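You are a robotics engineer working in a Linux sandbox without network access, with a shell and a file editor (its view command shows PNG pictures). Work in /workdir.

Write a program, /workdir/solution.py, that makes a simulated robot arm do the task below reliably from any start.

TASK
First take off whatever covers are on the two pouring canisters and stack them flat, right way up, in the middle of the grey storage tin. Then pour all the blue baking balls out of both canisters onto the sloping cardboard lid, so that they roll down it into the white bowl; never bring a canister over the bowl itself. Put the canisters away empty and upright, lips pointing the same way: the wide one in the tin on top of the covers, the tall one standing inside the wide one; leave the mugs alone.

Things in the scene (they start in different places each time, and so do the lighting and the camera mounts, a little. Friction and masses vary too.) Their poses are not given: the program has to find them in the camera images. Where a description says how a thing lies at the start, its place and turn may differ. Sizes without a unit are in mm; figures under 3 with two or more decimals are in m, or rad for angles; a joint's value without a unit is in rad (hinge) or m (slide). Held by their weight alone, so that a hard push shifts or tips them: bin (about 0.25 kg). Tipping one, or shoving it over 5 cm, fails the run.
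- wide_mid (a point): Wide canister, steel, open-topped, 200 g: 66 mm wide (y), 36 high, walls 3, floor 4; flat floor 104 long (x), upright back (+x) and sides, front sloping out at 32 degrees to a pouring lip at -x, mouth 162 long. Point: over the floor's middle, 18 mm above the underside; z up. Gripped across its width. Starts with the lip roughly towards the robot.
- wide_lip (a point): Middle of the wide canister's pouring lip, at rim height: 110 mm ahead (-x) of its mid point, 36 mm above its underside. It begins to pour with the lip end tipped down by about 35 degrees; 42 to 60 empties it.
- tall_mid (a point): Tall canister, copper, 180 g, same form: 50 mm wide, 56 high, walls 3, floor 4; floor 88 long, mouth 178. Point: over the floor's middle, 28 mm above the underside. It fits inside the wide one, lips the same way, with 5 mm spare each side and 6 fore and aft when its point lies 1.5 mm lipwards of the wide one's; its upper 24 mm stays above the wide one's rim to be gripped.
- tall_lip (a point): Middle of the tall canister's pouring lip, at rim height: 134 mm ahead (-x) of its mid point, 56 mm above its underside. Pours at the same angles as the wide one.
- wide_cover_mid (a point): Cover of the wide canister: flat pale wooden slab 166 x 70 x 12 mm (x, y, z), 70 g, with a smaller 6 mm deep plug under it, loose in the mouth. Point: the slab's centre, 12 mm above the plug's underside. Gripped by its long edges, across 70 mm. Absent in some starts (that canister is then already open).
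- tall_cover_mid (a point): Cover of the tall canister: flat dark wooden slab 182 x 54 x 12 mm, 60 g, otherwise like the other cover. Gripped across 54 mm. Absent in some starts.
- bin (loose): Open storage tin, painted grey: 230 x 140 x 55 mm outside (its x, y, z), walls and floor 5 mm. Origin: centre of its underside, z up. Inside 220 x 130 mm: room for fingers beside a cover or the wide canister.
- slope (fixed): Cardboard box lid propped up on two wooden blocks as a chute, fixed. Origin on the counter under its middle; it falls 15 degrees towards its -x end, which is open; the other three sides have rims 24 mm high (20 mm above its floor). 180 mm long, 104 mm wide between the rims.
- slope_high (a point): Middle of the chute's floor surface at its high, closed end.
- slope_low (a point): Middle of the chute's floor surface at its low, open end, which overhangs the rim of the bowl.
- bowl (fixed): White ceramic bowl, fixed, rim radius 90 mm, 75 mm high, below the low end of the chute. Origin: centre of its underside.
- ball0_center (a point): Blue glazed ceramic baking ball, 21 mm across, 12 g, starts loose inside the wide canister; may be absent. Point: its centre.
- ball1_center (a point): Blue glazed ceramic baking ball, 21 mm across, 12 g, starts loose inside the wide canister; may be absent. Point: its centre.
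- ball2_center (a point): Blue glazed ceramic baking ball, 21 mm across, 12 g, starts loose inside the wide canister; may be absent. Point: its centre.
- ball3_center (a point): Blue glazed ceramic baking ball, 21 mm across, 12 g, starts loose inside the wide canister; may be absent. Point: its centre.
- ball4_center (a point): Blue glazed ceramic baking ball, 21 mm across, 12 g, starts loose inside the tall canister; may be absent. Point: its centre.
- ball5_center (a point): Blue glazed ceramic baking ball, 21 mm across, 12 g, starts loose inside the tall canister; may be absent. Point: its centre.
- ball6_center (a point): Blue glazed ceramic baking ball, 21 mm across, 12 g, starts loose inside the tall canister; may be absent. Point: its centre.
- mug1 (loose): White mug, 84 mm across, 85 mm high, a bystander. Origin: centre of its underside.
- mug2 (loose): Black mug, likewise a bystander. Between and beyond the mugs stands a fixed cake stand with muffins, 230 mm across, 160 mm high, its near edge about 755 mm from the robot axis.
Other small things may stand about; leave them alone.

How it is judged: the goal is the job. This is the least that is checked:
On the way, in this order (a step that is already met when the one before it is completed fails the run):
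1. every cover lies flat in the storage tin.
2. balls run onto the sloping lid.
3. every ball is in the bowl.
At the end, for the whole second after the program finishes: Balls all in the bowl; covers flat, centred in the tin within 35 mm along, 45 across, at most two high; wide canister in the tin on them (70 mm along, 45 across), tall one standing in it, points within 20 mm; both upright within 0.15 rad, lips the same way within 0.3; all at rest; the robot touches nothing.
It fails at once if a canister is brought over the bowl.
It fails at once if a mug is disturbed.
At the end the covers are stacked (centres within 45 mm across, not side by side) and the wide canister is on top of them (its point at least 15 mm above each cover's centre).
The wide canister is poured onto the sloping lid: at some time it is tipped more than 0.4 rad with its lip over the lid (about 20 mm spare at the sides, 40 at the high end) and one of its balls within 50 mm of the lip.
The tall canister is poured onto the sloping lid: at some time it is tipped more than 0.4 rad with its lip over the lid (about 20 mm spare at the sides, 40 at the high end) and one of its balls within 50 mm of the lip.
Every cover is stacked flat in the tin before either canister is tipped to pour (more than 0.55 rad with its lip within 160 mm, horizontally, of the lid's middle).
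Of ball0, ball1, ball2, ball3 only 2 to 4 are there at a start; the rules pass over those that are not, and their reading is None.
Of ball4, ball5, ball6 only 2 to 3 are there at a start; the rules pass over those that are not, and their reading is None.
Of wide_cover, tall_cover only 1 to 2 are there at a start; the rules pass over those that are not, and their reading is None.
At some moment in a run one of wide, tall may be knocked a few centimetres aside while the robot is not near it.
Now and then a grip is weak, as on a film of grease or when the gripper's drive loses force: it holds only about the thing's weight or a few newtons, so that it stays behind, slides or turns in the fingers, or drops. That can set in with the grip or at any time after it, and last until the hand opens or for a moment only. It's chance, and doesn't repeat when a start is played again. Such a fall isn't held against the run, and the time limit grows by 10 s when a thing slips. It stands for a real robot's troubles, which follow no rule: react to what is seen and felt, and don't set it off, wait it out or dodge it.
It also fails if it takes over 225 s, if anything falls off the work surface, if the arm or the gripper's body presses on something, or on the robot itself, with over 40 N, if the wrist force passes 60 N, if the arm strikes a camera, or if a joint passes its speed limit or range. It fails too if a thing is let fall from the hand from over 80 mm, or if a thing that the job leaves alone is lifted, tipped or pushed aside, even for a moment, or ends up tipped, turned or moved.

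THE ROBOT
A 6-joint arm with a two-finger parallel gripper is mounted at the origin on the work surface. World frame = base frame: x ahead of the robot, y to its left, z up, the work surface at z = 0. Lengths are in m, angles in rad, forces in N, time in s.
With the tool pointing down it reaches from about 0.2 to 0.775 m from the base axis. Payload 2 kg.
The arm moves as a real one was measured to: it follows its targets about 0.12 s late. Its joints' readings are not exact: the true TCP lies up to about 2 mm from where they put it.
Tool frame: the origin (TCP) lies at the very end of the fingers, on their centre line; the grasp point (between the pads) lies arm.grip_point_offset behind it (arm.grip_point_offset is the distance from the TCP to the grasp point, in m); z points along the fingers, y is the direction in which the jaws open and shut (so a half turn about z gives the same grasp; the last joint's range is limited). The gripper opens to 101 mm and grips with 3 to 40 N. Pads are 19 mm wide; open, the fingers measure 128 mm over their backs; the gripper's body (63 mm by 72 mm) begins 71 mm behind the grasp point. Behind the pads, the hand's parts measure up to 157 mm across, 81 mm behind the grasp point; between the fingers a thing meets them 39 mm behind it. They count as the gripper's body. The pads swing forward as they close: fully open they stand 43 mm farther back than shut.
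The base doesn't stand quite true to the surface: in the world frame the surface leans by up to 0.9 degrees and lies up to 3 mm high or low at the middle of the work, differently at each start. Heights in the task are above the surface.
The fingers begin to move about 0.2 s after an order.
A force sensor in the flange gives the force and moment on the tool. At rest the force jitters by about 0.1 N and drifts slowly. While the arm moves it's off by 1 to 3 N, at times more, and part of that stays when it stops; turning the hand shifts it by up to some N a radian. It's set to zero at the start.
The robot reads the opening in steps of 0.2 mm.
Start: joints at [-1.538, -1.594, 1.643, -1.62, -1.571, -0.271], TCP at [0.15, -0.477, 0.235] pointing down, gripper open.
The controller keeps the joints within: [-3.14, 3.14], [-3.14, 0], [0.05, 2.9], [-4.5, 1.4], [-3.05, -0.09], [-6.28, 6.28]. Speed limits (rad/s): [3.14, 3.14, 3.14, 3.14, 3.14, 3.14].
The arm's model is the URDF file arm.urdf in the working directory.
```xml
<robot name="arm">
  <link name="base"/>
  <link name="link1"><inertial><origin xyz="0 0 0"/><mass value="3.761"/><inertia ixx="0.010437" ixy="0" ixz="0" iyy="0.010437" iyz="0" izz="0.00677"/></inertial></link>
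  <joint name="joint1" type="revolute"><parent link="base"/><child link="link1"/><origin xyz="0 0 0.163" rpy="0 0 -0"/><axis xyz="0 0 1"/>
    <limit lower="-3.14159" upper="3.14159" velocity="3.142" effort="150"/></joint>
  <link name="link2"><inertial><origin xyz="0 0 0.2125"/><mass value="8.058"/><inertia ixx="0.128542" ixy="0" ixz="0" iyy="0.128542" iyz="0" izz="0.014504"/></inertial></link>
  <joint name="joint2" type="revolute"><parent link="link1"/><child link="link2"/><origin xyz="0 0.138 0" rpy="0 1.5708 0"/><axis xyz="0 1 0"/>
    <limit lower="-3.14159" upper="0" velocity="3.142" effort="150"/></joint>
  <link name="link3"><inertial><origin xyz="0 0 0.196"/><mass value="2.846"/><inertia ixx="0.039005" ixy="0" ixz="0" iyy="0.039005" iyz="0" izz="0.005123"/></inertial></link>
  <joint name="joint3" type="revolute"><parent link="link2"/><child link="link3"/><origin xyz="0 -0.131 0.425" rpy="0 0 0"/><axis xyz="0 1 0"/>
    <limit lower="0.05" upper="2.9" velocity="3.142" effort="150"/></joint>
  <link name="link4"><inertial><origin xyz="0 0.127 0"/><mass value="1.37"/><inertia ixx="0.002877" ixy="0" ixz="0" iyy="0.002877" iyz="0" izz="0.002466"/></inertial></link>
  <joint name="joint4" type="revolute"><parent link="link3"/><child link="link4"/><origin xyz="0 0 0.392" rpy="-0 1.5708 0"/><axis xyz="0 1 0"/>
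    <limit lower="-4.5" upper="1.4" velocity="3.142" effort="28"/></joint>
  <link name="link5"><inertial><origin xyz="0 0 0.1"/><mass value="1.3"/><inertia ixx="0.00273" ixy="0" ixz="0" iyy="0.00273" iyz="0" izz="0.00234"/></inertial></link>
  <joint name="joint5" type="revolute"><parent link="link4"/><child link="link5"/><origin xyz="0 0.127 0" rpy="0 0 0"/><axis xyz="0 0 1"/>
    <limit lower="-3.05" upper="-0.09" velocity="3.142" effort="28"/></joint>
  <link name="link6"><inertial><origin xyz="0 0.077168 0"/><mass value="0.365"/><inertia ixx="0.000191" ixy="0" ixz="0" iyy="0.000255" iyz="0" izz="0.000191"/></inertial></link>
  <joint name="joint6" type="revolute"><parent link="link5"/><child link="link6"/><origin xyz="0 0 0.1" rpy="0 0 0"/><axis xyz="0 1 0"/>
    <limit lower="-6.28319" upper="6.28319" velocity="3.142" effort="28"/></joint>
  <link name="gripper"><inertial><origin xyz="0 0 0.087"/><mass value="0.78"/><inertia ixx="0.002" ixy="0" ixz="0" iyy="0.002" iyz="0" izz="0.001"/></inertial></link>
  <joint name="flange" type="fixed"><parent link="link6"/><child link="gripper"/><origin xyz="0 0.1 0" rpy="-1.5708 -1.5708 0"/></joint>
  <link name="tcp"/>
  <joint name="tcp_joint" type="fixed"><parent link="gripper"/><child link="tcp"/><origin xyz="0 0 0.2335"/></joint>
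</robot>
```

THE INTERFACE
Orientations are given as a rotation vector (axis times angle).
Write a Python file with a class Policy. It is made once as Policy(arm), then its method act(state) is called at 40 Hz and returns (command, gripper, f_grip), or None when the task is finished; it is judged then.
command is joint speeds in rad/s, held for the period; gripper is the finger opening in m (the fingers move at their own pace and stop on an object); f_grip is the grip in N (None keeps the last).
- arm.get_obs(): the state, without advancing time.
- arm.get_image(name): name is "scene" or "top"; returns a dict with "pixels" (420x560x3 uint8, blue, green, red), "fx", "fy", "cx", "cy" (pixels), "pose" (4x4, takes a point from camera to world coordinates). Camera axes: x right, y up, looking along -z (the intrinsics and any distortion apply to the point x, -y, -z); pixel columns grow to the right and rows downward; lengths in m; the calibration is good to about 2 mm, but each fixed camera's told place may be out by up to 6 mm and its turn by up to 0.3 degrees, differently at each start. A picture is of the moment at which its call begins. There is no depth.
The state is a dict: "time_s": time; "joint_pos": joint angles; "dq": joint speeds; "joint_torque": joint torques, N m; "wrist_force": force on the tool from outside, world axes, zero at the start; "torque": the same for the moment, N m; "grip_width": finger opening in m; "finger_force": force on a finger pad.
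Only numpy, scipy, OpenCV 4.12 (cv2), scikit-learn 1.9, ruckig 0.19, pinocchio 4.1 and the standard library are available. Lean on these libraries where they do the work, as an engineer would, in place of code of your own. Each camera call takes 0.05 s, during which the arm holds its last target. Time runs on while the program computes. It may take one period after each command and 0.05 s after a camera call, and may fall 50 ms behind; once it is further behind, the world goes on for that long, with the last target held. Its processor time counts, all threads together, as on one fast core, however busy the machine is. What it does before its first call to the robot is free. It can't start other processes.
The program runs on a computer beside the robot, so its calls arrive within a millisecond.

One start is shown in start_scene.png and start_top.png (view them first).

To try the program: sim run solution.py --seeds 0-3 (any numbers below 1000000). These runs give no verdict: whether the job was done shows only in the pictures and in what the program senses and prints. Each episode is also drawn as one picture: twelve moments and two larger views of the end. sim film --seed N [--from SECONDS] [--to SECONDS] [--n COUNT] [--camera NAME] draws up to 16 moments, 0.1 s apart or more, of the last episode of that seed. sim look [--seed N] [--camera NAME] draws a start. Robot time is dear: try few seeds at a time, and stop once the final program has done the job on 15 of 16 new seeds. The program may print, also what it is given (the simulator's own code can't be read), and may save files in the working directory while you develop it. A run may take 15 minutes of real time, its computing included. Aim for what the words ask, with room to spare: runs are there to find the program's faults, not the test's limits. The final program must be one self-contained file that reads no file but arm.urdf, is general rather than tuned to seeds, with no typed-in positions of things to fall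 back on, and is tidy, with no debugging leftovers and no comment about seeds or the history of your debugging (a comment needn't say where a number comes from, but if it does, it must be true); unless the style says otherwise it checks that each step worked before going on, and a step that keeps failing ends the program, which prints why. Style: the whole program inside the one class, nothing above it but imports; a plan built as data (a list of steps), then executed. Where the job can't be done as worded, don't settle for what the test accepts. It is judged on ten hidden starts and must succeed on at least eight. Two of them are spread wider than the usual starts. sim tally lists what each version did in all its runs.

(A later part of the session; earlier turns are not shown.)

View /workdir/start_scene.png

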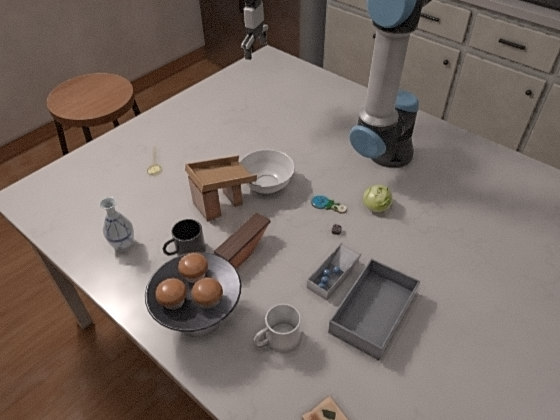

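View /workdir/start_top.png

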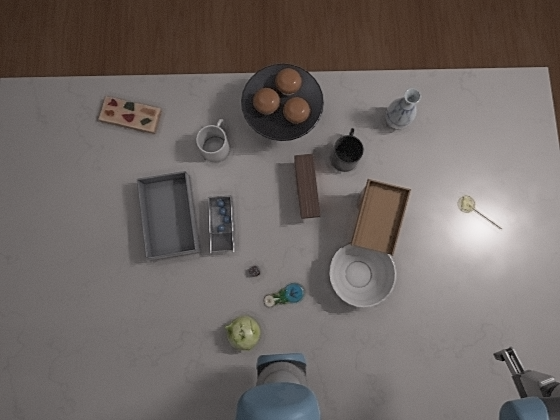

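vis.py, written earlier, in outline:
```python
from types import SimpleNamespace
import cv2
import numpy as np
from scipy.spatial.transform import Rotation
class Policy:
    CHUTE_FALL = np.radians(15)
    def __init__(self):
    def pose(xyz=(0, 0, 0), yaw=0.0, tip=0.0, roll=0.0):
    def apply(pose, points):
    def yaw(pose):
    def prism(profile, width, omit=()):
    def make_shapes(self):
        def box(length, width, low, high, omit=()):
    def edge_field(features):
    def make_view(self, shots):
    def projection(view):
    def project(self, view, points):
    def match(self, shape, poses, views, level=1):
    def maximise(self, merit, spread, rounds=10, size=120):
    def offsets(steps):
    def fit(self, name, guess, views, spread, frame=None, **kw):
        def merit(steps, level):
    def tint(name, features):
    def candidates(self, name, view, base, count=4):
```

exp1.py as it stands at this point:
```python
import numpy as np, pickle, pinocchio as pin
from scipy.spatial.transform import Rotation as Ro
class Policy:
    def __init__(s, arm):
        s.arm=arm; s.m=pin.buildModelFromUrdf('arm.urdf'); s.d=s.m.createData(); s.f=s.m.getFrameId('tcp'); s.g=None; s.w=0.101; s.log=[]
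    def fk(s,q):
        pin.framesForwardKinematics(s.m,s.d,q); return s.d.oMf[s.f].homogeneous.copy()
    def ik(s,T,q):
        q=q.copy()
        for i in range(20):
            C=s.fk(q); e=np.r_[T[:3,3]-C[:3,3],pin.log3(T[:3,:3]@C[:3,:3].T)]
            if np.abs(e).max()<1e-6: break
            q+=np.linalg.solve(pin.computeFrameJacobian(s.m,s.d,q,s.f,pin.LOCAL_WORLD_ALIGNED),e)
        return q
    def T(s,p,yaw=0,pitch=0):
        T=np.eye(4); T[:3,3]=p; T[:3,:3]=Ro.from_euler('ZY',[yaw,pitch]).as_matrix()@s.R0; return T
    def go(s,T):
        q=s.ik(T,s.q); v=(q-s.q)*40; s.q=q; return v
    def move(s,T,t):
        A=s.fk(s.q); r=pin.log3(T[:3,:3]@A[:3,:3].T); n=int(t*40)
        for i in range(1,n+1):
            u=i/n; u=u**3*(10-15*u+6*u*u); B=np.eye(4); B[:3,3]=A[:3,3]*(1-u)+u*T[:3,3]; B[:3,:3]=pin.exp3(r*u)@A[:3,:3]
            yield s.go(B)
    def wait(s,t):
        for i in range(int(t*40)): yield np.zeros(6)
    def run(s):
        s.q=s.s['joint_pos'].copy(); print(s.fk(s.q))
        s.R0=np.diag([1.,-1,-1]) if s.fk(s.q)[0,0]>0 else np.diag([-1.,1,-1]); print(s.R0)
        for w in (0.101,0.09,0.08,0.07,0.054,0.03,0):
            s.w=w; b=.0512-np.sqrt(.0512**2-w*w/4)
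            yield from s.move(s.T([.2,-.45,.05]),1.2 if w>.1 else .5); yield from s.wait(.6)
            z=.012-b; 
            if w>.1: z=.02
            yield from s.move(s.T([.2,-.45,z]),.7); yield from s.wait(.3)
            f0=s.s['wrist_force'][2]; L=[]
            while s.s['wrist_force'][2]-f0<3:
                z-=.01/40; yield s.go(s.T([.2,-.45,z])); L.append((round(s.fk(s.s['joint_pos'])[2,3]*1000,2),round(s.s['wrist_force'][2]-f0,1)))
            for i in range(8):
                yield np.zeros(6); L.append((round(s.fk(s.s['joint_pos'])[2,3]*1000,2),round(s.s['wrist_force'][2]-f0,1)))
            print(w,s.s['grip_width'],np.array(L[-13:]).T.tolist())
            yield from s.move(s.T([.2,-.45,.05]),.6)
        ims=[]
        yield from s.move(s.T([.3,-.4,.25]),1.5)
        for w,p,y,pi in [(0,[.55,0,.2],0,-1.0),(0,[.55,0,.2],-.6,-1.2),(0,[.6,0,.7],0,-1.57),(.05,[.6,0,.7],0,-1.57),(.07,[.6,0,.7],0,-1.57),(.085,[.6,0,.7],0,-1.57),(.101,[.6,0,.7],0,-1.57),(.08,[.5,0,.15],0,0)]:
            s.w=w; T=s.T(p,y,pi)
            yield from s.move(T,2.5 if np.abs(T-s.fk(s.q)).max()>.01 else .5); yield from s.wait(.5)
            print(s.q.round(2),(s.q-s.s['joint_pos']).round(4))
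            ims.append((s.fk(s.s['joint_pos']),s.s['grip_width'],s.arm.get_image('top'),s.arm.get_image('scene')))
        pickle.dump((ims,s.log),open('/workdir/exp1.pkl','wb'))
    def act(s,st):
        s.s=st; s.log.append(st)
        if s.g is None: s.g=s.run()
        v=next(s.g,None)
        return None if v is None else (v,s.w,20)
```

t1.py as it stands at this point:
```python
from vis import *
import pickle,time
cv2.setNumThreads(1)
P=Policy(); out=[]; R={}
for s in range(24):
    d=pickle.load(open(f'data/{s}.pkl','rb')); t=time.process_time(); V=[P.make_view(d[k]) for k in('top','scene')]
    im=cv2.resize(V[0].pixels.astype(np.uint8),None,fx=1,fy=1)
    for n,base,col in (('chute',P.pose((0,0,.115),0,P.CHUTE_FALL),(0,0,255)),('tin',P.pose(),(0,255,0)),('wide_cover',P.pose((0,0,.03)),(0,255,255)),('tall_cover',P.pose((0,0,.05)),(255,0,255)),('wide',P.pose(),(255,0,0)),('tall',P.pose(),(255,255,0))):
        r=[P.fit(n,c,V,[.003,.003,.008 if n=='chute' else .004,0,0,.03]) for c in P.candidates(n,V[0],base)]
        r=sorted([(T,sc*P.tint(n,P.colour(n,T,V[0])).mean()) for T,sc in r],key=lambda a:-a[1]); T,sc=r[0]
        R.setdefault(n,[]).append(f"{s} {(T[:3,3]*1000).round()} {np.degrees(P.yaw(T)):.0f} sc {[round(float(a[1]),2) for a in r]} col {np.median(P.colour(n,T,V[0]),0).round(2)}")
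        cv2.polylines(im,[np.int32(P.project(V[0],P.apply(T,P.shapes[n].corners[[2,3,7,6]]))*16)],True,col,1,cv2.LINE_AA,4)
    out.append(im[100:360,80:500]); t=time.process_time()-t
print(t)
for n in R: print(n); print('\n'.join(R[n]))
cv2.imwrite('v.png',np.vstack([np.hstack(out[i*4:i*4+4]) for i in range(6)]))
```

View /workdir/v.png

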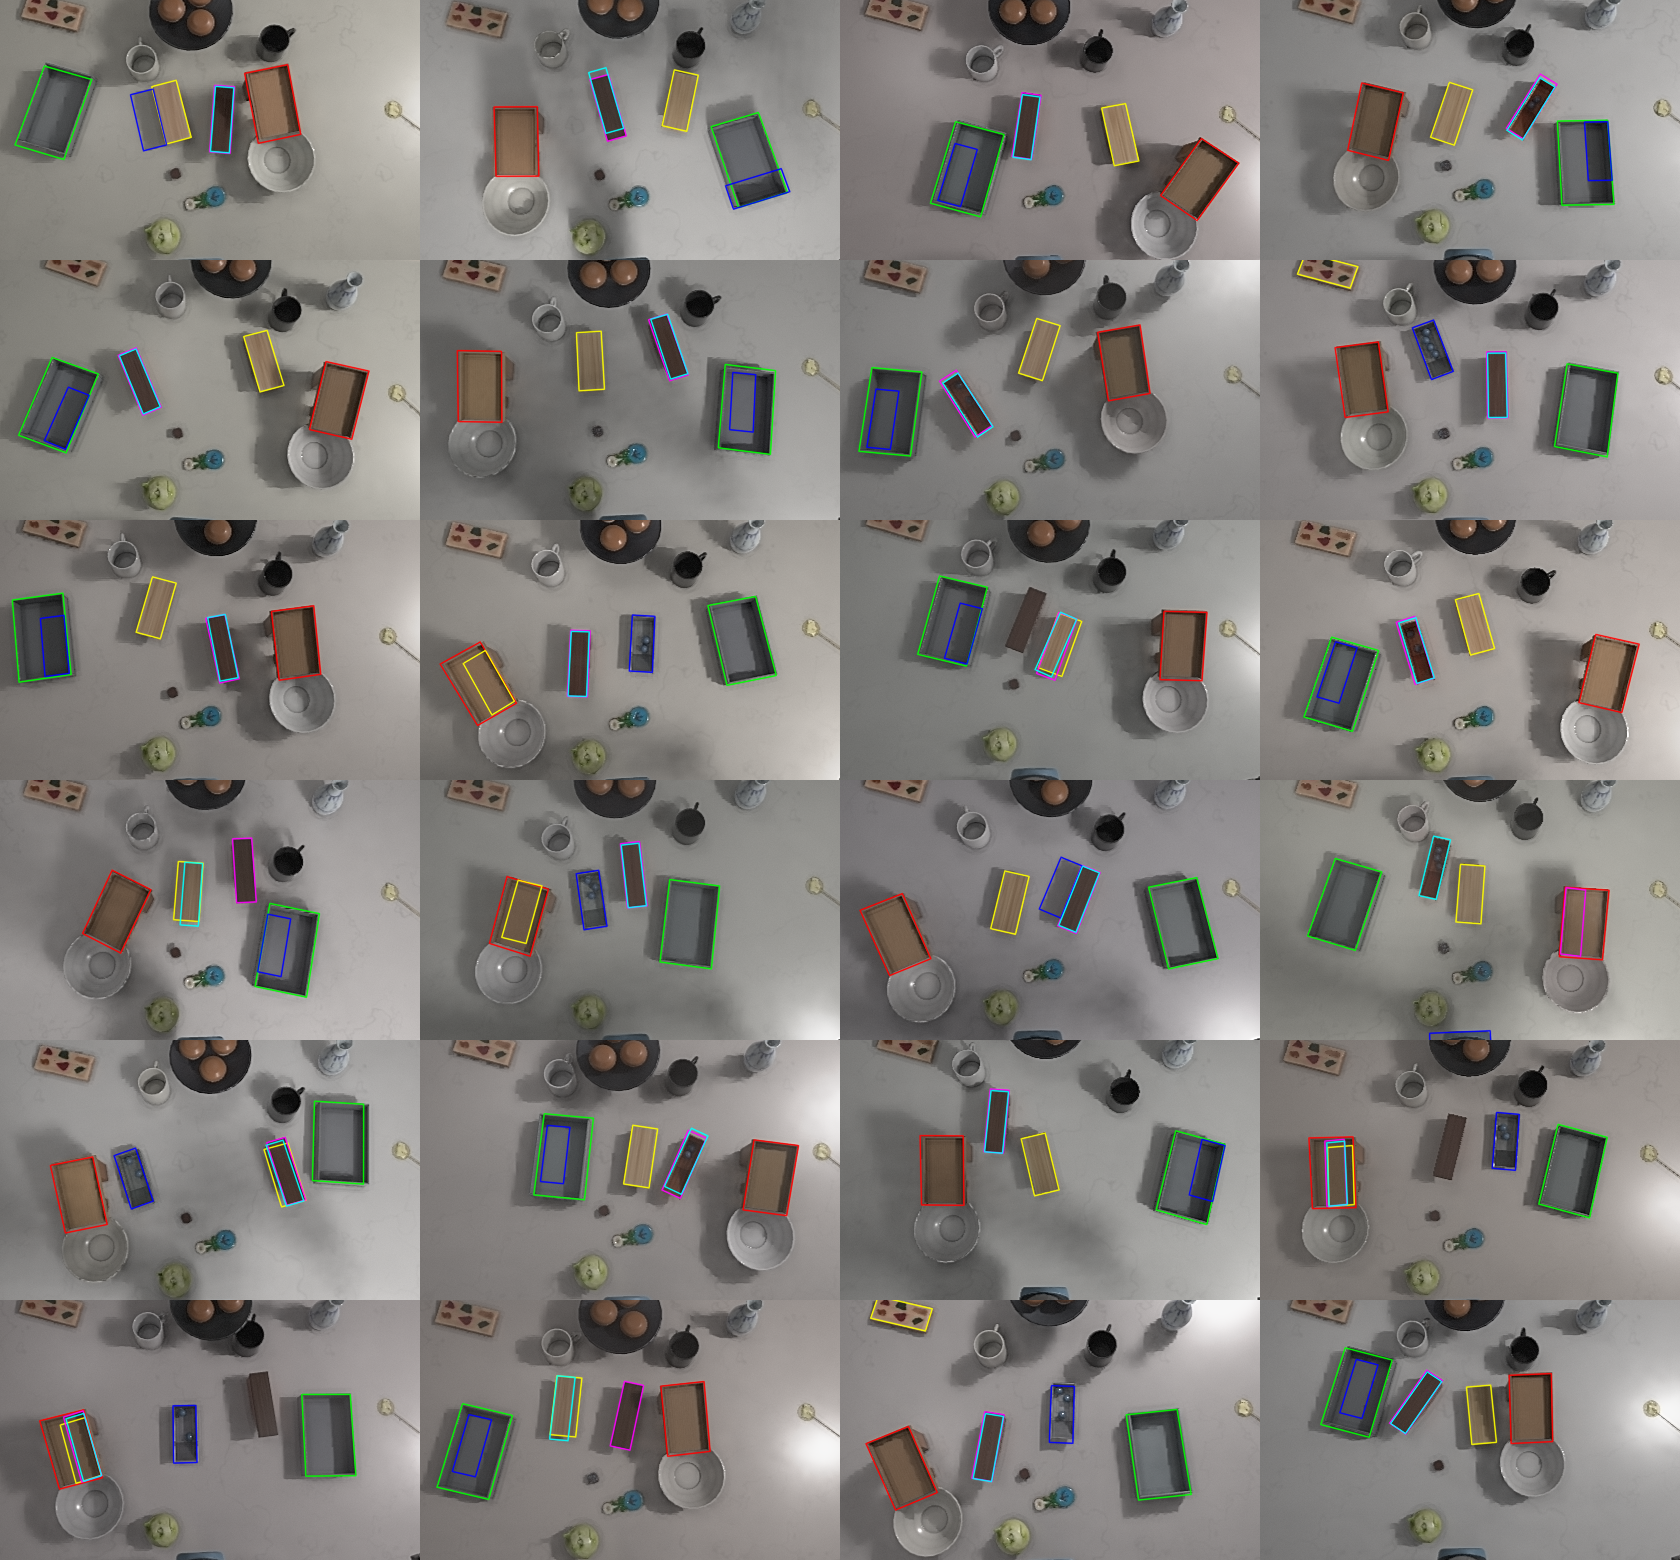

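```bash
cd /workdir; python3 - <<'E'
s=open('exp1.py').read()
a=s.index("    def run(s):"); b=s.index("    def act(")
s=s[:a]+'''    def run(s):
        import os
        s.q=s.s['joint_pos'].copy(); s.R0=np.diag([1.,-1,-1]); s.w=0; ims=[]
        for p,y in [([.45,-.4,.24],-.9),([.6,-.2,.26],-.6),([.56,0,.24],-.4),([.6,.2,.26],-.2),([.45,.4,.24],0)]:
            yield from s.move(s.T(p,y,-.9),1.3); yield from s.wait(.25)
            print(s.q.round(2))
            ims.append((s.fk(s.s['joint_pos']),s.arm.get_image('top'),s.arm.get_image('scene')))
        pickle.dump(ims,open(f'/workdir/data/p{os.getpid()}.pkl','wb')); print('PID',os.getpid())
'''+s[b:]
open('exp2.py','w').write(s)
E
sim run exp2.py --seeds 6-7 > o.txt;  sim run exp2.py --seeds 15-17 >> o.txt; head -12 o.txt; cat > t2.py <<'E'
from vis import *
import re,os,pickle
from scipy.optimize import least_squares
for s,p in re.findall(r'seed (\d+):.*?PID (\d+)',open('o.txt').read(),re.S):
    if os.path.exists(f'data/p{p}.pkl'): os.rename(f'data/p{p}.pkl',f'data/c{s}.pkl')
P=Policy(); out=[]
def spot(self,view,hand):
    block=np.array([(x,y,z) for x in(-.0095,.0095) for y in(-.0125,.0125) for z in(0,.022)])
    px=self.project(view,self.apply(hand,block))
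    hull=cv2.convexHull(np.float32(px),returnPoints=False).ravel()
    pts=[];nrm=[]
    for a,b in zip(hull,np.roll(hull,-1)):
        if min(block[a,2],block[b,2])==0:
            run=px[b]-px[a]; L=np.linalg.norm(run)
            for t in np.arange(.25,L,.5): pts.append(px[a]+run*t/L); nrm.append([run[1]/L,-run[0]/L])
    sh=np.mgrid[-7:7:.2,-7:7:.2].reshape(2,-1).T
    g=view.pixels.mean(2); o,i=(cv2.remap(g,np.float32(sh[:,None]+pts+k*np.array(nrm)),None,cv2.INTER_CUBIC) for k in(.8,-.8))
    sc=(o-i).mean(1); return self.project(view,hand[:3,3])+sh[sc.argmax()],sc.max(),px[hull]+sh[sc.argmax()]
for s in (6,7,15,16,17):
    ims=pickle.load(open(f'data/c{s}.pkl','rb')); d=pickle.load(open(f'data/{s}.pkl','rb')); V=[]
    for k,name in ((1,'top'),(2,'scene')):
        X=[];U=[];S=[]
        for r in ims:
            v=P.make_view([r[k]]); h=r[0]@np.diag([1,-1,-1,1]); u,sc,hl=spot(P,v,h); X.append(h[:3,3]);U.append(u);S.append(sc)
            im=cv2.warpAffine(r[k]['pixels'],np.array([[4,0,80-4*u[0]],[0,4,80-4*u[1]]]),(160,160),flags=cv2.INTER_CUBIC); cv2.polylines(im,[np.int32(((hl-u)*4+80).round())],True,(0,0,255)); out.append(im)
        told=v.pose; sig=np.array([.003]*3+[.0025]*3)
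        def res(x):
            v.pose=told@P.offsets((x*sig)[None])[0]; return np.r_[(P.project(v,X)-U).ravel()/.35,x]
        r=least_squares(res,np.zeros(6),loss='soft_l1'); print(s,name,r.x.round(1),(res(r.x)[:10]*.35).round(1),np.round(S))
        V.append(P.make_view(d[name])); V[-1].pose=v.pose
    for n,base in (('chute',P.pose((0,0,.11),0,P.CHUTE_FALL)),('tin',P.pose()),('wide_cover',P.pose((0,0,.03))),('tall_cover',P.pose((0,0,.05))),('wide',P.pose()),('tall',P.pose())):
        r=[P.fit(n,c,V,[.004,.004,.006,0,0,.03]) for c in P.candidates(n,V[0],base)]
        T,sc=max(r,key=lambda a:a[1]*P.tint(n,P.colour(n,a[0],V[0])).mean()); c=P.colour(n,T,V[0])
        print('   ',n,(T[:3,3]*1000).round(1),round(sc,2),np.percentile(c[:,1]+c[:,2],[1,10,50,90]).round(2))
cv2.imwrite('v.png',np.vstack([np.hstack(out[i*10:i*10+10]) for i in range(5)]))
E
python3 t2.py
```

View /workdir/v.png

```text
seed 6: ran (9.55 s)
  peaks (forces smoothed over 0.04 s; joint_speed as a share of its limit): {'wrist_N': 1.13, 'joint_speed': 0.67}
  printed:
    [-0.99 -1.74  2.31 -3.04 -1.5  -0.06]
    [-0.49 -1.66  2.19 -2.99 -1.66  0.07]
    [-0.1  -1.78  2.34 -3.01 -1.8   0.19]
    [ 0.31 -1.58  2.1  -2.92 -1.96  0.34]
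    [ 0.82 -1.54  2.1  -2.83 -2.18  0.59]
    PID 11281
seed 7: ran (9.55 s)
  peaks (forces smoothed over 0.04 s; joint_speed as a share of its limit): {'wrist_N': 1.12, 'joint_speed': 0.67}
  printed:
6 top [-0.   0.6  0.3  0.5  0.3 -1. ] [-0.2  0.   0.6 -0.1 -0.   0.1  0.  -0.  -0.1 -0.1] [81. 22. 61. 74. 39.]
6 scene [ 0.2  0.   0.1  0.5 -0.7 -0.7] [ 0.  -0.   0.1 -0.1  0.3 -0.2 -1.9  2.1  0.1 -0.1] [ 95. 105.  41.  45.  77.]
    chute [ 601.9 -211.3  112.2] 0.68 [0.3  0.35 0.51 0.57]
    tin [471.8 413.4   3.5] 0.62 [-0.2  -0.2  -0.18 -0.16]
    wide_cover [650.8   9.2  29.3] 0.73 [0.48 0.49 0.51 0.54]
    tall_cover [495.8 210.3  40.8] 0.57 [0.06 0.32 0.6  0.82]
    wide [475.1 444.1 -13.8] 0.38 [-0.2  -0.2  -0.19 -0.18]
    tall [527.1 230.1   1.7] 0.68 [0.01 0.36 0.65 0.79]
7 top [-0.2  0.7  0.8  0.5  0.1 -0.9] [ 0.1  0.1 -0.1  0.   0.2 -0.  -0.1  0.  -0.1 -0.1] [129. 143.  70. 111.  68.]
7 scene [-0.3 -0.4  0.7 -0.4  1.5  0.5] [-0.3 -0.  -0.1  0.1  0.1  0.1  0.1 -0.2  0.   0.1] [84. 81. 78. 52. 66.]
    chute [540.1 283.9 116.3] 0.67 [0.65 0.66 0.68 0.71]
    tin [ 487.2 -314.9   -2.7] 0.7 [-0.17 -0.15 -0.14 -0.13]
    wide_cover [548.7 284.5  10. ] 0.42 [0.64 0.65 0.68 0.72]
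    tall_cover [543.  -69.7  50.4] 0.82 [0.49 0.5  0.56 0.6 ]
    wide [667.8 123.9  -2.7] 0.52 [-0.62 -0.54 -0.12 -0.07]
    tall [587.4 -68.9  10.6] 0.73 [0.52 0.53 0.56 0.59]
15 top [ 0.5  0.2  0.5  0.2 -0.6 -0.2] [ 0.1  0.   0.1  0.   0.1  0.  -0.2  0.1  0.  -0.1] [106. 102.  63. 102.  82.]
15 scene [-0.1  0.2  2.6  0.5  1.4  0.1] [-0.3 -0.  -0.3 -0.1  0.2  0.1  0.2 -0.2 -0.   0.2] [122.  83.  84. 108. 103.]
    chute [ 477.2 -295.1  104.9] 0.63 [0.37 0.44 0.55 0.57]
    tin [526.6 351.1  -3.4] 0.65 [-0.22 -0.22 -0.21 -0.18]
    wide_cover [562.   -0.7  23.1] 0.73 [0.4  0.42 0.45 0.47]
    tall_cover [639.  105.   32.2] 0.49 [-0.14 -0.    0.42  0.69]
    wide [154.6  -6.8   4.8] 0.31 [-0.56 -0.5  -0.09 -0.07]
    tall [678.7  93.   -6.7] 0.57 [-0.22  0.07  0.53  0.69]
16 top [-0.6  0.8  0.5  0.7  0.9  0.4] [-0.1  0.   0.1 -0.1 -0.  -0.2 -0.  -0.  -0.1  0.2] [137. 117. 119. 118.  77.]
16 scene [-0.4  1.3  1.4  1.   1.4  0.2] [-0.2  0.1 -0.  -0.1 -0.1 -0.1  0.1 -0.2  0.1  0.2] [125. 136. 154. 108.  77.]
    chute [477.4 346.3 113.4] 0.62 [0.73 0.74 0.77 0.8 ]
    tin [ 609.5 -372.     1.7] 0.68 [-0.15 -0.13 -0.11 -0.11]
    wide_cover [ 522.9 -203.9   36.5] 0.43 [0.11 0.35 0.65 0.66]
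    tall_cover [ 529.7 -204.8   52.5] 0.8 [0.6  0.63 0.65 0.66]
    wide [547.2 224.2  -2.7] 0.54 [-0.5  -0.34 -0.09 -0.06]
    tall [ 573.1 -194.    12.9] 0.64 [0.62 0.64 0.65 0.66]
17 top [ 1.1  1.6  0.7  0.8 -1.1  0.2] [ 0.1 -0.   0.1 -0.1 -0.1 -0.2  0.1  5.2 -0.1 -0.2] [97. 96. 61. 31. 78.]
17 scene [ 0.5  0.5  0.2  0.4 -0.3  0.5] [ 0.1 -0.1 -7.7  6.3  0.4 -0.2  0.1 -0.3 -0.   0.1] [91. 35. 68. 44. 71.]
    chute [ 502.  -357.6  106.8] 0.67 [0.26 0.35 0.52 0.56]
    tin [5.544e+02 1.977e+02 5.000e-01] 0.65 [-0.21 -0.21 -0.2  -0.18]
    wide_cover [559.1 -25.4  28.1] 0.71 [0.47 0.47 0.49 0.5 ]
    tall_cover [ 540.  -146.1   45.1] 0.44 [-0.27  0.14  0.52  0.73]
    wide [595.3 214.  -26. ] 0.46 [-0.21 -0.21 -0.21 -0.2 ]
    tall [ 5.75e+02 -1.64e+02 -2.00e-01] 0.64 [-0.26  0.13  0.59  0.75]
```

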